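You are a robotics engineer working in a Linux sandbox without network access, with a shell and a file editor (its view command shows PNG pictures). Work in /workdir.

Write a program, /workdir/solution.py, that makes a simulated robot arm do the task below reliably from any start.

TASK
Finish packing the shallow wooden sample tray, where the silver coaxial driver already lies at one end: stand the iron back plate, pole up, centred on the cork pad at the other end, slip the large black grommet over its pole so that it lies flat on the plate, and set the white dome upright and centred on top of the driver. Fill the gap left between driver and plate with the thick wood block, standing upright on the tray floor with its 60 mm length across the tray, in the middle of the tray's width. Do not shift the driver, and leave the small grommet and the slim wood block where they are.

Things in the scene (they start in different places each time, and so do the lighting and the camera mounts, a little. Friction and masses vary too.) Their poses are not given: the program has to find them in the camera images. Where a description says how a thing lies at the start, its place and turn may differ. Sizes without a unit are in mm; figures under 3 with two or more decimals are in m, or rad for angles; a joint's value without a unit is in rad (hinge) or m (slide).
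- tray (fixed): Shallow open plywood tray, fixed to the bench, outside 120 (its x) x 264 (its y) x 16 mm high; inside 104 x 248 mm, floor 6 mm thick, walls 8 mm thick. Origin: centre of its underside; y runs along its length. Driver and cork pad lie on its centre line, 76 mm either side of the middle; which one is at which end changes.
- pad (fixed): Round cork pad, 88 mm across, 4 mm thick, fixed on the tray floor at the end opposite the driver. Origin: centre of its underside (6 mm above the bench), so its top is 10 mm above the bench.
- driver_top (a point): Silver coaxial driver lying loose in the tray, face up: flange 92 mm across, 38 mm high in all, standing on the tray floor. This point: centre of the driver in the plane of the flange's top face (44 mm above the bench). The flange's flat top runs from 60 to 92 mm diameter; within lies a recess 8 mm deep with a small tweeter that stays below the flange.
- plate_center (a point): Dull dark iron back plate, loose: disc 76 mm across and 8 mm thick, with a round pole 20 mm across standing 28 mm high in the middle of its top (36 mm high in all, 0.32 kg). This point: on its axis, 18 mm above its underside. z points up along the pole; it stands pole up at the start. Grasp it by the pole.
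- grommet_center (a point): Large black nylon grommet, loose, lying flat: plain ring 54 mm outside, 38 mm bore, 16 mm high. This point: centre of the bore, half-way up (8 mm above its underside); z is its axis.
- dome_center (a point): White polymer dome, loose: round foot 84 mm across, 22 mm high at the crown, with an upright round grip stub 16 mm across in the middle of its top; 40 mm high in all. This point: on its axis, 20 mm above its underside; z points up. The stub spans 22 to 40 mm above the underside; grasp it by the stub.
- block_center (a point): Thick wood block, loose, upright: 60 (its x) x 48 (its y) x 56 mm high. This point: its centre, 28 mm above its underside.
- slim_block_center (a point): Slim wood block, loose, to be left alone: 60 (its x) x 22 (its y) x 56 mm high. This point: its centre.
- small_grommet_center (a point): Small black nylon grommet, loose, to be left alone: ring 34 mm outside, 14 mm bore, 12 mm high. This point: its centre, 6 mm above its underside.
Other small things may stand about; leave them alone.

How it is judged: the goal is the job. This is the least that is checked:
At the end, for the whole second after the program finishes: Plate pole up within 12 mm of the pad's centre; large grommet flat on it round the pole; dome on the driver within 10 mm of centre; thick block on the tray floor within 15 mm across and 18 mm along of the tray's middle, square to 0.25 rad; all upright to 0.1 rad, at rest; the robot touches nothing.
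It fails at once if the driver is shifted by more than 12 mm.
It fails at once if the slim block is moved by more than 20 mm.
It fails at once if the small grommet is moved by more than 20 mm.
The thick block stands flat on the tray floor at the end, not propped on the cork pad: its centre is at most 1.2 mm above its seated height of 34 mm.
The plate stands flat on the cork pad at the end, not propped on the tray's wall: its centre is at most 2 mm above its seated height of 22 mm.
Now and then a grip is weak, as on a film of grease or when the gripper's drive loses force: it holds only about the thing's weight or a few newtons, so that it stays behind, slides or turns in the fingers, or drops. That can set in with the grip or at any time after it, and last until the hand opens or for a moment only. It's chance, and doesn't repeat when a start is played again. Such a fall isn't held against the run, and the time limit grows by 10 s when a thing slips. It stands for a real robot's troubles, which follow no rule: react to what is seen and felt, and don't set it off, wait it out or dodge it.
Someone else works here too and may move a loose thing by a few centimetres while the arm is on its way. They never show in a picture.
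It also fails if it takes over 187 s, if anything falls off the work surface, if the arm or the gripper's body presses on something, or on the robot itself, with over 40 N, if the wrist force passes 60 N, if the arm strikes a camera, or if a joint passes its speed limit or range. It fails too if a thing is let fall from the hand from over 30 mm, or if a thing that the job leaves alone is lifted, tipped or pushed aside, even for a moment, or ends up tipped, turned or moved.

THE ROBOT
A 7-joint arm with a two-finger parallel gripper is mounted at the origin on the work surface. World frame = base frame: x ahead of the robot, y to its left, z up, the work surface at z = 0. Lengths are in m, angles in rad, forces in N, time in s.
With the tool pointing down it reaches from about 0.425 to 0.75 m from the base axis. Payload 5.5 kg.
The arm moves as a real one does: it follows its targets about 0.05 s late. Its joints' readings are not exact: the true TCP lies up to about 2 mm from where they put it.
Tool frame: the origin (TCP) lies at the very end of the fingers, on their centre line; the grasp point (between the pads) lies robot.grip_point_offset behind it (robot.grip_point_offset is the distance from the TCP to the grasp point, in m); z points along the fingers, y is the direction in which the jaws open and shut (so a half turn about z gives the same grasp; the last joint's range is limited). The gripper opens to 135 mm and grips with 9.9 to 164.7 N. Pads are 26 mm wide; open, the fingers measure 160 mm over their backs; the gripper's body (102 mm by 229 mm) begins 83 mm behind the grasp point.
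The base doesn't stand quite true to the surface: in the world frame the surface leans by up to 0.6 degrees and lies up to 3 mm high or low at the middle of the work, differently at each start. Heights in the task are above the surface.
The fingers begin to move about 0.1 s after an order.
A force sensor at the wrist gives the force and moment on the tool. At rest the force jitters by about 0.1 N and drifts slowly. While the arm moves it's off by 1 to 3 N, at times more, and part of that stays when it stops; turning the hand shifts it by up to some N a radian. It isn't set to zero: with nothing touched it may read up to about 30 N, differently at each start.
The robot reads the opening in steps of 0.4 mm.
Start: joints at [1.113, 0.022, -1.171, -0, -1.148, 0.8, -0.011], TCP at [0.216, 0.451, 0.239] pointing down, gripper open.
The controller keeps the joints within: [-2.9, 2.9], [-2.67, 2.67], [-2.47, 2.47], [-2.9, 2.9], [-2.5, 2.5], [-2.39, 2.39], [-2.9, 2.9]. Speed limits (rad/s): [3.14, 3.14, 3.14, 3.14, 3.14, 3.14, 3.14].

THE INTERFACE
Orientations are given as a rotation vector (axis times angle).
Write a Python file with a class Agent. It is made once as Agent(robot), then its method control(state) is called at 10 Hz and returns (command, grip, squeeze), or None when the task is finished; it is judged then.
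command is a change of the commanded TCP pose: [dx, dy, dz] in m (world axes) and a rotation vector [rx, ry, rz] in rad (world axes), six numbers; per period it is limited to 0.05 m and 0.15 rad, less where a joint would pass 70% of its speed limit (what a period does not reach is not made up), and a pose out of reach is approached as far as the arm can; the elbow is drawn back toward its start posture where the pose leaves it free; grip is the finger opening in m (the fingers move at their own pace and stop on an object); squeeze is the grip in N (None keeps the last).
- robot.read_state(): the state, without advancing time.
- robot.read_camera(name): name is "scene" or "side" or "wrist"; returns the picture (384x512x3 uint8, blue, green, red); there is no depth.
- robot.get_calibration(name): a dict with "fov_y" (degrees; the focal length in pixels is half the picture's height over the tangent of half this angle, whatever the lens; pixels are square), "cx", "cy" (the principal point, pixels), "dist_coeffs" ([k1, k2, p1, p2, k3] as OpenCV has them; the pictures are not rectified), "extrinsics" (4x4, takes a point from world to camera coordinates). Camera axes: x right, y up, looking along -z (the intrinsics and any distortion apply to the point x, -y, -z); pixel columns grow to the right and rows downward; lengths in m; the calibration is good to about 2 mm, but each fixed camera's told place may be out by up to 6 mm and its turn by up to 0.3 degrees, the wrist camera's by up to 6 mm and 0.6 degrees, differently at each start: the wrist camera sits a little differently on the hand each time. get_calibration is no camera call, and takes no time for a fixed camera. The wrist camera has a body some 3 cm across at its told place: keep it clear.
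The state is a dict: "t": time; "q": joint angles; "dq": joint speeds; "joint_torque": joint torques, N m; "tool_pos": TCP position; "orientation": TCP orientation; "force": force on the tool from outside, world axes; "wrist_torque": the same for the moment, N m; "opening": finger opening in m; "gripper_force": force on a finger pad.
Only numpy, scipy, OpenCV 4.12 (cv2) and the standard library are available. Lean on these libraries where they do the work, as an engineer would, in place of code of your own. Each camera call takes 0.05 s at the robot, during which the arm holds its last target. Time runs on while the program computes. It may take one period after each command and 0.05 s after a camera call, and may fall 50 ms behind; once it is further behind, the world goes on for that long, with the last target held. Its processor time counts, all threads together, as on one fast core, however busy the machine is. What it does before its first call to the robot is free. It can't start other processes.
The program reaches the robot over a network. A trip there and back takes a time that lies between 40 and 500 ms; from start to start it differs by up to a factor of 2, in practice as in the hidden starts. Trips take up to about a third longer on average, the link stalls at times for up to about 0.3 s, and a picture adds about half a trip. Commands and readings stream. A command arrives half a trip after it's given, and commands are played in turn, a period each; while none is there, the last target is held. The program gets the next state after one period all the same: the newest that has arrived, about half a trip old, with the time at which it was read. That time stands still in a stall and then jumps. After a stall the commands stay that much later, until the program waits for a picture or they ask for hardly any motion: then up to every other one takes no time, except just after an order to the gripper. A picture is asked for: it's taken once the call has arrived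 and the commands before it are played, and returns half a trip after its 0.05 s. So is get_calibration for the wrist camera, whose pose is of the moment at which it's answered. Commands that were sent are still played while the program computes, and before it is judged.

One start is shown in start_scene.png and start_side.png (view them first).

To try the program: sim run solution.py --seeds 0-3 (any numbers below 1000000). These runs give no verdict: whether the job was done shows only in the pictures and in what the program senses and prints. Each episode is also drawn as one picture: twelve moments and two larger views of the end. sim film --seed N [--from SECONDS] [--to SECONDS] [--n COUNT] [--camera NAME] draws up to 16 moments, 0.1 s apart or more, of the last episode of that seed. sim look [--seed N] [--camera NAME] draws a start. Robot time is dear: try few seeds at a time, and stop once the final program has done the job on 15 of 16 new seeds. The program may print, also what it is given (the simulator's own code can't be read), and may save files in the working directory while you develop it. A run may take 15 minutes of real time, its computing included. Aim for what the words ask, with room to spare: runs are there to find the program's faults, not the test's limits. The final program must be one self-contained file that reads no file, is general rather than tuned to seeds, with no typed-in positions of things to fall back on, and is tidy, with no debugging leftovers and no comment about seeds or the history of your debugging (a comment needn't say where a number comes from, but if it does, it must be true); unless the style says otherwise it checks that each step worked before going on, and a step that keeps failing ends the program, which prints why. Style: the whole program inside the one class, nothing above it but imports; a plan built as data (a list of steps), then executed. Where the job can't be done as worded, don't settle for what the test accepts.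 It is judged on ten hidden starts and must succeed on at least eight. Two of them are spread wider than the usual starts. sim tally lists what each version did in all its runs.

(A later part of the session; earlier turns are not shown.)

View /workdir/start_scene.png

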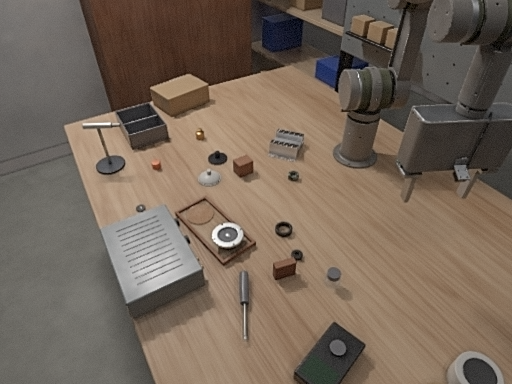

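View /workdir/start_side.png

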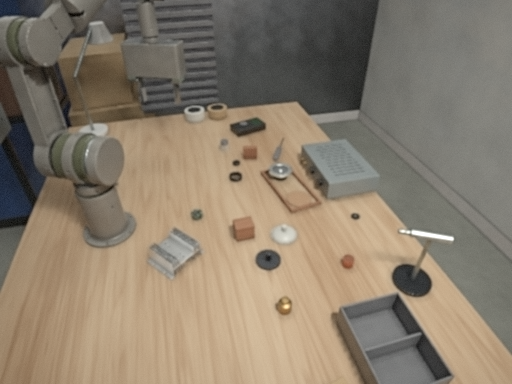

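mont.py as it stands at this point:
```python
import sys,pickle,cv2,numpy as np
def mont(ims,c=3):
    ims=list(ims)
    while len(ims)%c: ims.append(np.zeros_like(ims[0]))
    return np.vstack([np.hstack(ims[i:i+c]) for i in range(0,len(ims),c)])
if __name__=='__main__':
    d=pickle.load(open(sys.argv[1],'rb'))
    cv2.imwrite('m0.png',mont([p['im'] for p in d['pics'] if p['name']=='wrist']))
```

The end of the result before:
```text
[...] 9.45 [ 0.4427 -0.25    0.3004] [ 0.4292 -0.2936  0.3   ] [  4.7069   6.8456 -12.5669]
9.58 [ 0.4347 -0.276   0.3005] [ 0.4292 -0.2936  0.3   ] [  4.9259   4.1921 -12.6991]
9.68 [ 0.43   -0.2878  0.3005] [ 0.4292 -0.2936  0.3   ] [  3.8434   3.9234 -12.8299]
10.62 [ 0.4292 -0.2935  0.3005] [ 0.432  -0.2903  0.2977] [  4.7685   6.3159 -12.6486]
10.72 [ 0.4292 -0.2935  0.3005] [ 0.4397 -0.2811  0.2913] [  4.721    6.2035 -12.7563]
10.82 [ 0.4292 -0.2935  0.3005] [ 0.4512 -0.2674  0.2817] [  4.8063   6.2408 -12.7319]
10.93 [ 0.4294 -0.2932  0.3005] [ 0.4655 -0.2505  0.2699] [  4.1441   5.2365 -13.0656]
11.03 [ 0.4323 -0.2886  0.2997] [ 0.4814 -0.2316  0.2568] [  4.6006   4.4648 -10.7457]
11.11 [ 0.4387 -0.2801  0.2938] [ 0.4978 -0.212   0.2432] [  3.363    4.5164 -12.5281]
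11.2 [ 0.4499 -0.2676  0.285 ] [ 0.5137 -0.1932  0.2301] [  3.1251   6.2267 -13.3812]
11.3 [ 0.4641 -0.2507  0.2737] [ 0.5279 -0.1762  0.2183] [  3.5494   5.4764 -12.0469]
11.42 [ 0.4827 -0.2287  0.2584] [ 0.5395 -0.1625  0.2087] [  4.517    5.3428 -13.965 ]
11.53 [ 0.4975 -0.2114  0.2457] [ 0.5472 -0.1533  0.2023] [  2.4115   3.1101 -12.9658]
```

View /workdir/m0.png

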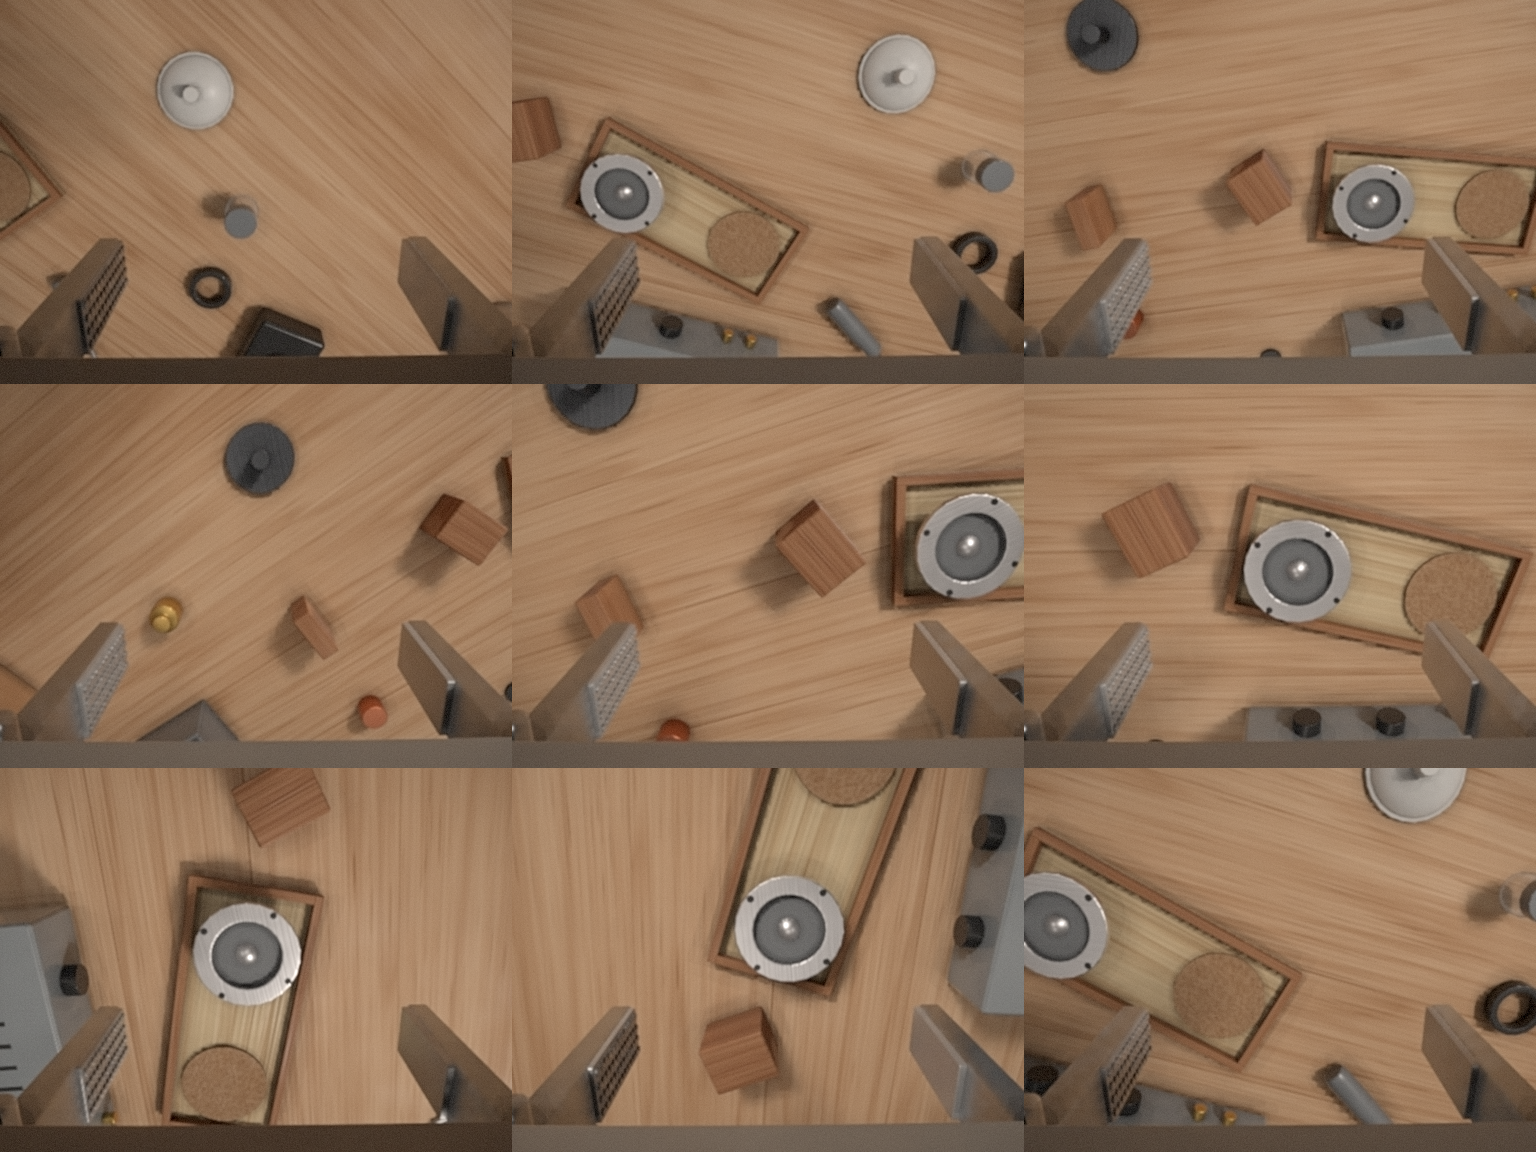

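```bash
cd /workdir; cat > probe.py <<'E'
import numpy as np, cv2, pickle, time, glob
from scipy.spatial.transform import Rotation as R
class Agent:
    def __init__(s, robot):
        s.r=robot; s.g=s.run(); s.log=[]; s.pics=[]
        np.set_printoptions(precision=4,suppress=True,linewidth=150)
        st=robot.read_state()
        s.p=np.array(st['tool_pos']); s.R=R.from_rotvec(st['orientation'])
        s.cal={c:robot.get_calibration(c) for c in ['scene','side','wrist']}
        s.st0=st; s.grip=0.135
    def control(s,st):
        s.st=st; s.log.append((st,s.p.copy(),s.R.as_rotvec()))
        return next(s.g,None)
    def move(s,p,yaw,tilt=0,v=0.4):
        Rg=R.from_euler('z',yaw)*R.from_euler('y',np.pi+tilt)
        p0=s.p.copy();R0=s.R; dr=(Rg*R0.inv()).as_rotvec()
        n=int(max(np.linalg.norm(p-p0)/v,np.linalg.norm(dr)/1.4,0.3)*15)+1
        for i in range(1,n+1):
            u=i/n;u=u*u*(3-2*u)
            pn=p0+(p-p0)*u; Rn=R.from_rotvec(dr*u)*R0
            c=np.r_[pn-s.p,(Rn*s.R.inv()).as_rotvec()]; s.p=pn;s.R=Rn
            yield c,s.grip,None
    def shot(s):
        for i in range(2): yield np.zeros(6),s.grip,None
        t0=s.st['t']
        im=s.r.read_camera('wrist'); st=s.r.read_state()
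        print(round(t0,2),round(st['t'],2),st['tool_pos']-s.p,(R.from_rotvec(st['orientation'])*s.R.inv()).as_rotvec(),abs(st['dq']).max().round(3))
        s.pics.append(dict(im=im,st=st,name='wrist'))
    def run(s):
        for az in [0.72,0.24,-0.24,-0.72]:
            yield from s.move(np.array([0.51*np.cos(az),0.51*np.sin(az),0.33]),az)
            yield from s.shot()
        for p,yaw,tilt in [((0.56,0.0,0.18),-1.4,-0.25),((0.56,0.0,0.18),0,0.3),((0.56,0,0.18),1.4,-0.25)]:
            yield from s.move(np.array(p),yaw,tilt)
            yield from s.shot()
        touch=None
        if TOUCH:
            yield from s.move(np.array([0.216,0.451,0.18]),1.12)
            s.grip=0.02
            yield from s.move(np.array([0.216,0.451,0.011]),1.12)
            for i in range(8): yield np.zeros(6),s.grip,None
            f0=s.st['force'][2]
            while s.st['force'][2]-f0<4:
                s.p[2]-=0.00015
                yield np.array([0,0,-0.00015,0,0,0]),s.grip,None
            for i in range(8): yield np.zeros(6),s.grip,None
            for st,p,_ in s.log[-18:]: print(round(st['t'],2),st['tool_pos'][2].round(5),p[2].round(5),(st['force'][2]-f0).round(1),st['opening'])
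            yield from s.move(np.array([0.216,0.451,0.03]),1.12)
        n=len(glob.glob('data/s*.pkl'))
        pickle.dump(dict(pics=s.pics,log=s.log,cal=s.cal,st0=s.st0),open(f'data/s{int(s.cal["scene"]["cx"]*1000)}.pkl','wb'))
        print('id',int(s.cal["scene"]["cx"]*1000))
TOUCH=1
E
sim run probe.py --seeds 1-2
```

```text
seed 1: ran (26.81 s)
  peaks (forces smoothed over 0.04 s; joint_speed as a share of its limit): {'wrist_N': 11.5, 'joint_speed': 0.5}
  printed:
    1.2 1.62 [-0.0002  0.0002  0.0004] [ 0.0007 -0.0008  0.0009] 0.005
    2.82 3.24 [0.0002 0.0001 0.0006] [ 0.0004 -0.0013 -0.0008] 0.001
    4.44 4.87 [-0.0001  0.0004  0.0006] [-0.0002 -0.001  -0.0002] 0.002
    6.08 6.47 [-0.      0.0003  0.0006] [-0.0009 -0.0011 -0.0006] 0.003
    8.28 8.68 [ 0.0002 -0.0001  0.0009] [-0.0007 -0.0009 -0.0008] 0.004
    10.51 10.93 [0.0005 0.0002 0.0005] [-0.0015 -0.0016 -0.    ] 0.006
    12.72 13.14 [0.0003 0.0002 0.0006] [ 0.0014  0.0001 -0.0001] 0.006
    23.04 0.00269 0.0017 0.3 0.019981
    23.12 0.00263 0.00155 0.3 0.019981
    23.24 0.00253 0.0014 0.3 0.019981
    23.32 0.00246 0.00125 0.3 0.019981
    23.43 0.00236 0.0011 0.3 0.019981
    23.53 0.00197 0.00095 0.1 0.019981
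    23.65 0.00179 0.0008 1.7 0.019981
    23.74 0.00179 0.00065 1.6 0.019981
    23.79 0.00178 0.0005 2.9 0.019981
    23.93 0.0017 0.00035 11.5 0.019981
    24.03 0.00171 0.00035 11.5 0.019981
    24.07 0.00171 0.00035 11.5 0.019981
    24.23 0.00171 0.00035 11.6 0.019981
    24.34 0.00171 0.00035 11.5 0.019981
    24.44 0.00171 0.00035 11.4 0.019981
    24.53 0.00171 0.00035 11.6 0.019981
    24.62 0.00171 0.00035 11.4 0.019981
    24.74 0.00171 0.00035 11.6 0.019981
    id 253615
seed 2: ran (27.25 s)
  peaks (forces smoothed over 0.04 s; joint_speed as a share of its limit): {'wrist_N': 13.34, 'joint_speed': 0.5}
  printed:
    1.29 1.79 [-0.0003  0.0004  0.0005] [ 0.0009 -0.0009  0.0012] 0.004
    2.99 3.45 [ 0.0002 -0.0002  0.0006] [ 0.0004 -0.0013 -0.0016] 0.002
    4.62 5.18 [0.     0.0008 0.0005] [-0.0002 -0.0009  0.0005] 0.0
    6.38 6.84 [-0.0003  0.      0.0006] [-0.0007 -0.0008 -0.0002] 0.002
    8.62 9.12 [0.0002 0.     0.0007] [-0.0009 -0.0007 -0.0004] 0.004
    10.93 11.43 [0.0005 0.0002 0.0006] [-0.0016 -0.0018 -0.0002] 0.008
    13.14 13.71 [0.0003 0.0002 0.0006] [ 0.0015  0.0002 -0.0001] 0.008
    23.41 0.00309 0.002 0.7 0.019981
    23.5 0.00303 0.00185 1.0 0.019981
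    23.58 0.00296 0.0017 0.9 0.019981
    23.72 0.00285 0.00155 0.9 0.019981
    23.8 0.00278 0.0014 1.0 0.019981
    23.9 0.00239 0.00125 1.2 0.019981
    24.0 0.00213 0.0011 0.8 0.019981
    24.03 0.00211 0.00095 0.8 0.019981
    24.18 0.00178 0.0008 0.8 0.019981
    24.25 0.00172 0.00065 5.6 0.019981
    24.42 0.00171 0.00065 7.5 0.019981
    24.5 0.00171 0.00065 8.4 0.019981
    24.62 0.00169 0.00065 12.5 0.019981
    24.7 0.00169 0.00065 13.7 0.019981
    24.8 0.00169 0.00065 13.7 0.019981
    24.86 0.00169 0.00065 13.8 0.019981
    24.95 0.00169 0.00065 13.9 0.019981
    25.06 0.00169 0.00065 13.7 0.019981
    id 253615
seed 1 drawn, picture: /workdir/pics/film_4_1.png
seed 2 drawn, picture: /workdir/pics/film_4_2.png
2 run
```

```bash
cd /workdir; mv data/s253615.pkl data/s_2.pkl; sed -i 's/^TOUCH=1/TOUCH=0/; s/int(s.cal\["scene"\]\["cx"\]\*1000)/int(abs(s.cal["scene"]["extrinsics"][0][3])*1e6)/g' probe.py; sim run probe.py --seeds 3-8 | grep -E "seed|id "; ls data
```

```text
seed 3: ran (15.31 s)
    id 432980
seed 4: ran (14.66 s)
    id 392156
seed 5: ran (15.65 s)
    id 447814
seed 6: ran (14.54 s)
    id 416265
seed 7: ran (15.57 s)
    id 429319
seed 8: ran (14.6 s)
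    id 412849
seed 3 drawn, picture: /workdir/pics/film_10_3.png
seed 4 drawn, picture: /workdir/pics/film_10_4.png
seed 5 drawn, picture: /workdir/pics/film_10_5.png
seed 6 drawn, picture: /workdir/pics/film_10_6.png
seed 7 drawn, picture: /workdir/pics/film_10_7.png
seed 8 drawn, picture: /workdir/pics/film_10_8.png
p0_253615.pkl
s392156.pkl
s412849.pkl
s416265.pkl
s429319.pkl
s432980.pkl
s447814.pkl
s_2.pkl
```

```bash
cd /workdir/data; mv s432980.pkl s_3.pkl; mv s392156.pkl s_4.pkl; mv s447814.pkl s_5.pkl; mv s416265.pkl s_6.pkl; mv s429319.pkl s_7.pkl; mv s412849.pkl s_8.pkl; cd ..; python3 -c "
from mont import *
D=[pickle.load(open(f'data/s_{i}.pkl','rb')) for i in range(2,9)]
cv2.imwrite('m0.png',mont([d['pics'][j]['im'] for d in D[:4] for j in range(4)],4))
cv2.imwrite('m1.png',mont([d['pics'][j]['im'] for d in D[4:] for j in range(4)]+[D[0]['pics'][j]['im'] for j in range(4,7)],4))
for d in D: print({k:v for k,v in d['cal']['wrist'].items() if k!='extrinsics'})
"
```

View /workdir/m0.png

View /workdir/m1.png

```text
{'fov_y': 48.065057925985826, 'cx': 258.6031533005357, 'cy': 186.00485565196288, 'dist_coeffs': array([-0.02910188,  0.        ,  0.        ,  0.        ,  0.        ])}
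{'fov_y': 48.065057925985826, 'cx': 258.6031533005357, 'cy': 186.00485565196288, 'dist_coeffs': array([-0.02910188,  0.        ,  0.        ,  0.        ,  0.        ])}
{'fov_y': 48.065057925985826, 'cx': 258.6031533005357, 'cy': 186.00485565196288, 'dist_coeffs': array([-0.02910188,  0.        ,  0.        ,  0.        ,  0.        ])}
{'fov_y': 48.065057925985826, 'cx': 258.6031533005357, 'cy': 186.00485565196288, 'dist_coeffs': array([-0.02910188,  0.        ,  0.        ,  0.        ,  0.        ])}
{'fov_y': 48.065057925985826, 'cx': 258.6031533005357, 'cy': 186.00485565196288, 'dist_coeffs': array([-0.02910188,  0.        ,  0.        ,  0.        ,  0.        ])}
{'fov_y': 48.065057925985826, 'cx': 258.6031533005357, 'cy': 186.00485565196288, 'dist_coeffs': array([-0.02910188,  0.        ,  0.        ,  0.        ,  0.        ])}
{'fov_y': 48.065057925985826, 'cx': 258.6031533005357, 'cy': 186.00485565196288, 'dist_coeffs': array([-0.02910188,  0.        ,  0.        ,  0.        ,  0.        ])}
```

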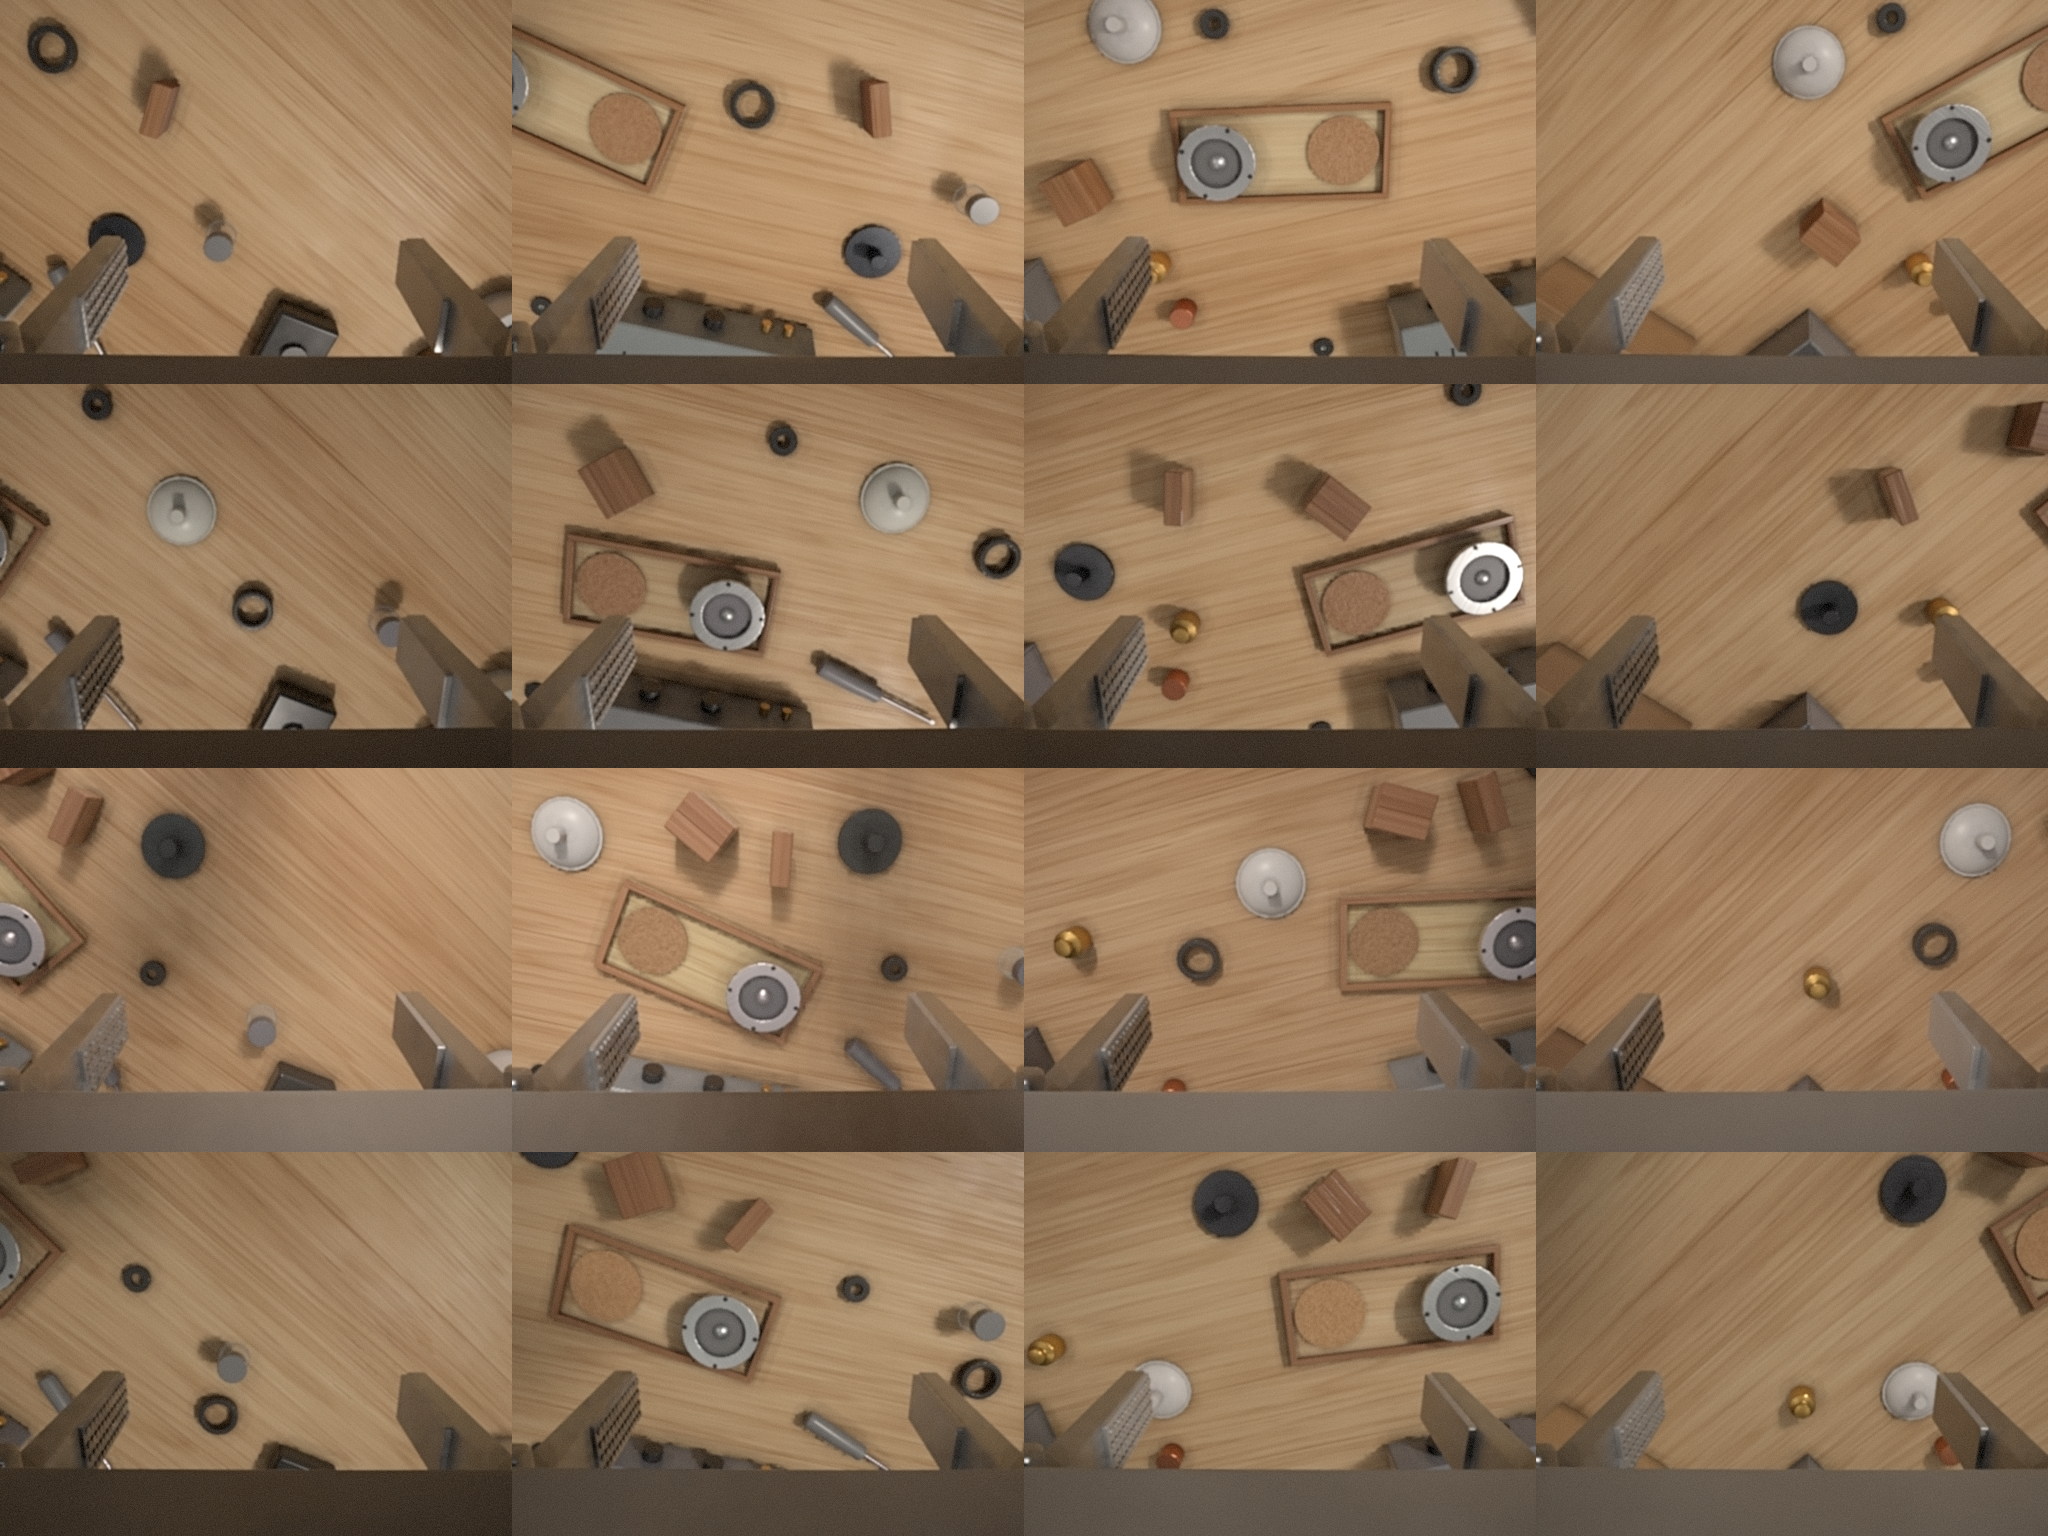

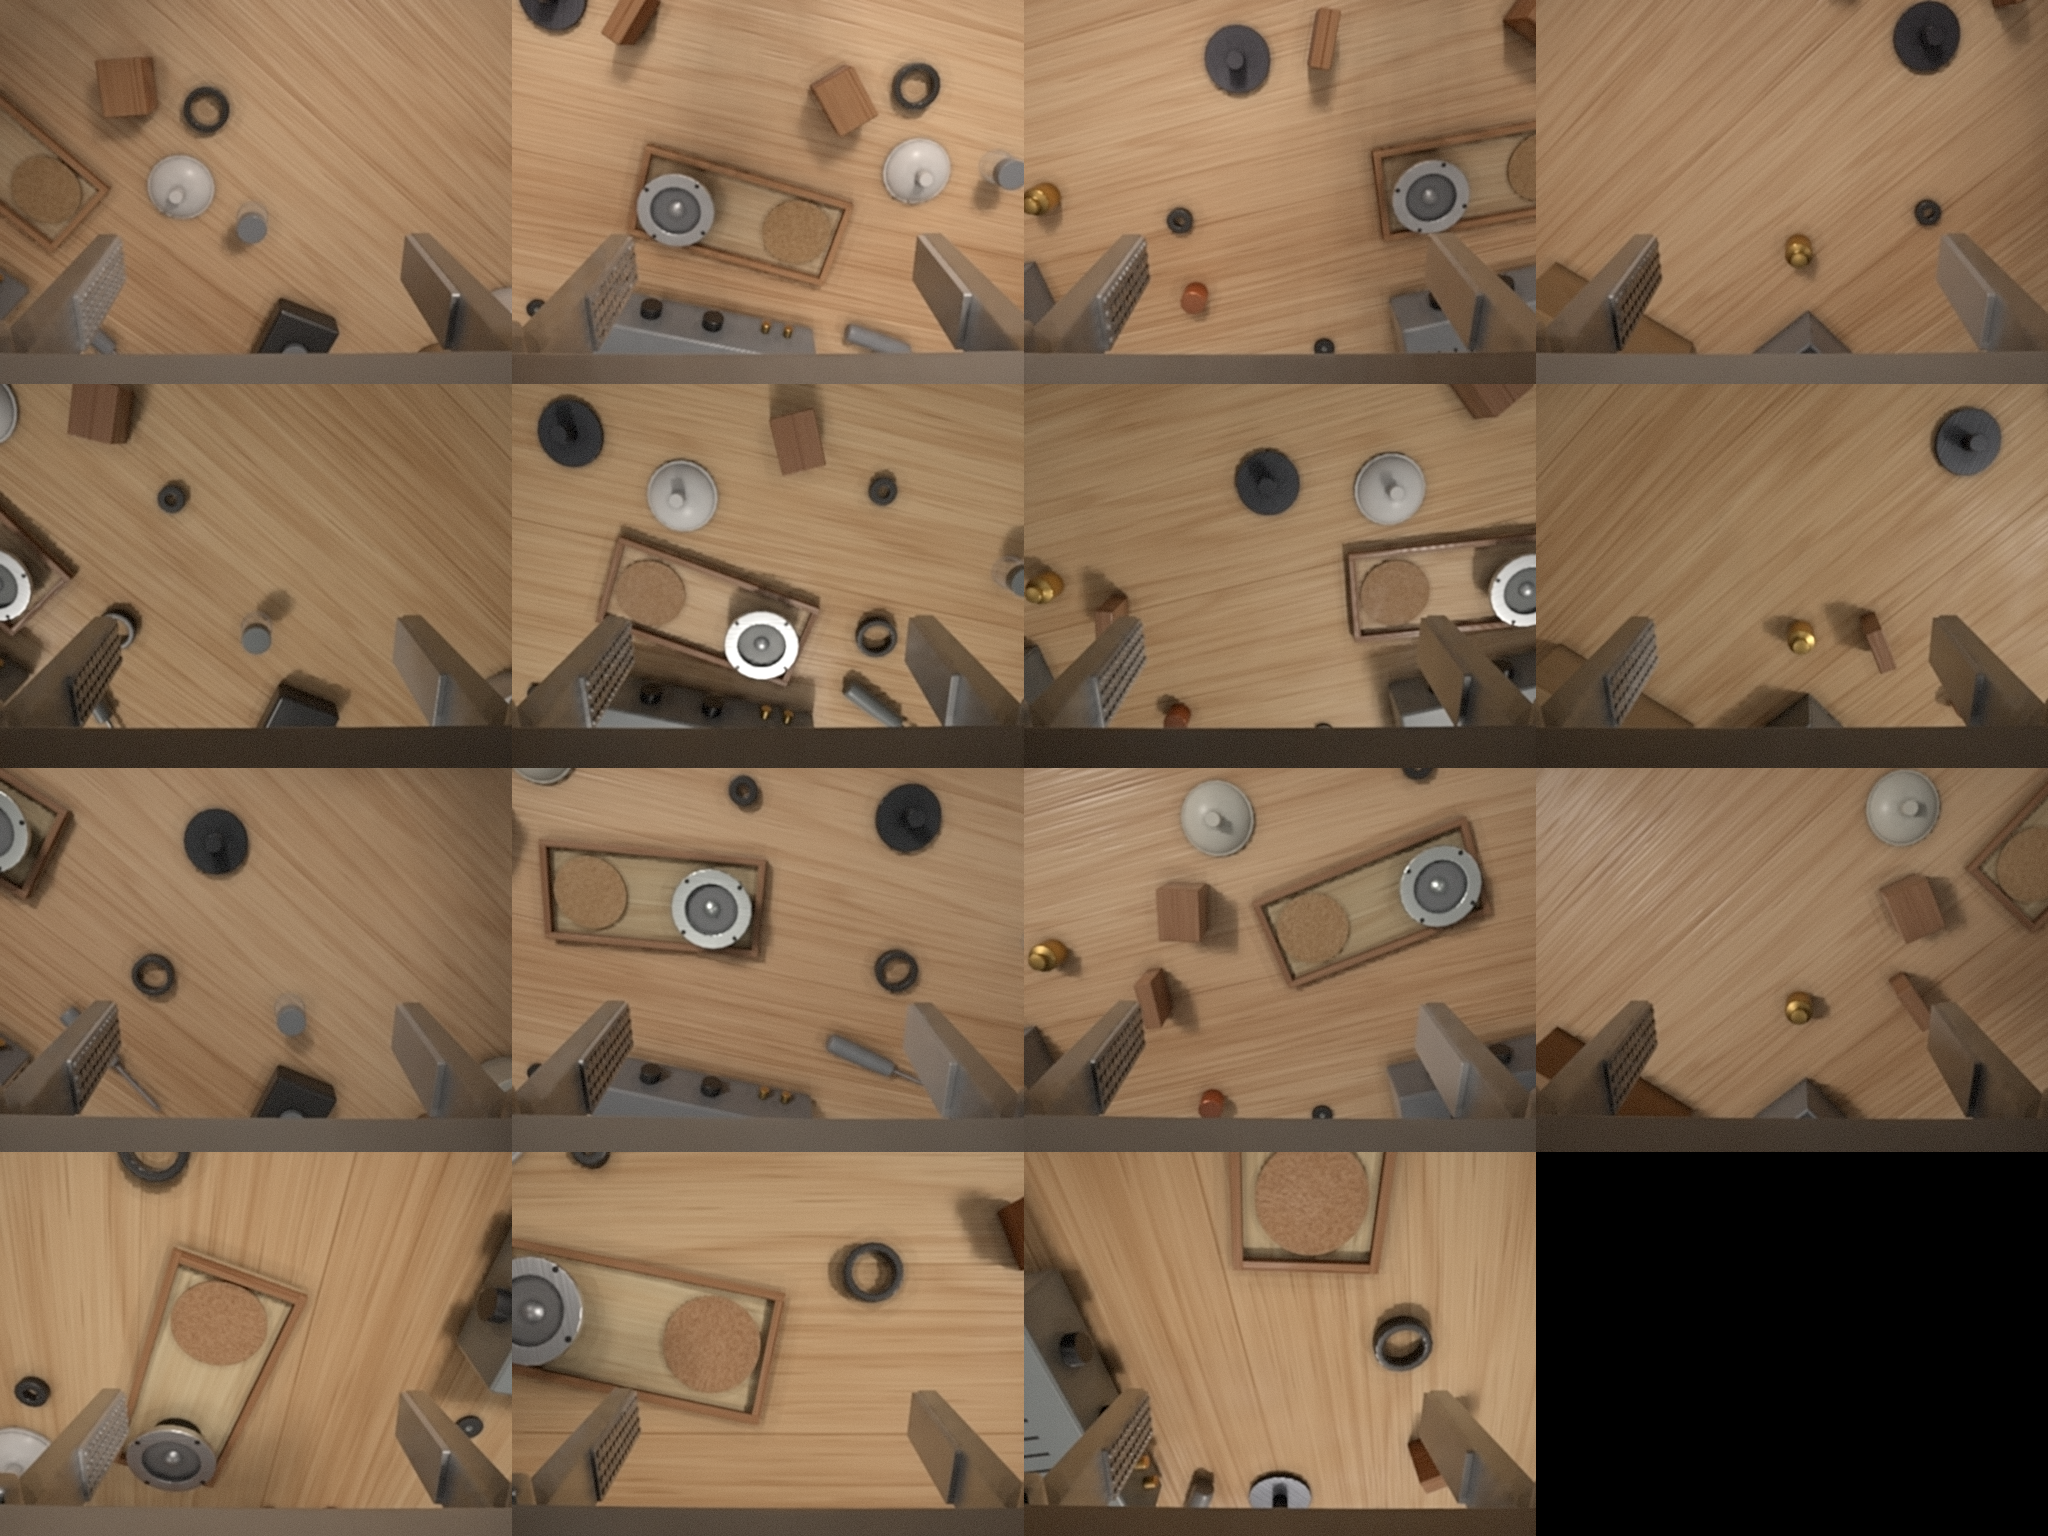

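```bash
cd /workdir; python3 -c "
from mont import *
D={i:pickle.load(open(f'data/s_{i}.pkl','rb')) for i in range(2,9)}
out=[]
for i,j in [(3,2),(4,1),(7,1),(8,2)]:
  im=D[i]['pics'][j]['im']; f=np.log(cv2.GaussianBlur(im.astype(np.float32),(0,0),0.8)+4)
  a=f[...,2]-f[...,1]; b=f[...,1]-f[...,0]; L=f[...,1]
  print(np.median(a),np.median(b),np.median(L))
  g=lambda x,s: cv2.cvtColor(np.clip(128+(x-np.median(x))*s,0,255).astype(np.uint8),cv2.COLOR_GRAY2BGR)
  out+=[im,g(a,600),g(b,500),g(a-0.7*b,700)]
cv2.imwrite('m0.png',mont(out,4))
cv2.imwrite('m1.png',mont([cv2.resize(x,None,fx=4,fy=4,interpolation=cv2.INTER_CUBIC) for x in [D[4]['pics'][1]['im'][0:192,0:256],D[3]['pics'][1]['im'][92:284,40:296],D[7]['pics'][1]['im'][130:322,180:436],D[2]['pics'][5]['im'][60:252,170:426]]],2))
"
```

View /workdir/m0.png

View /workdir/m1.png

```text
0.21135569 0.28385496 4.8473244
0.2194233 0.2703452 4.879297
0.20038271 0.28602338 4.858095
0.20939255 0.26410484 4.799841
```

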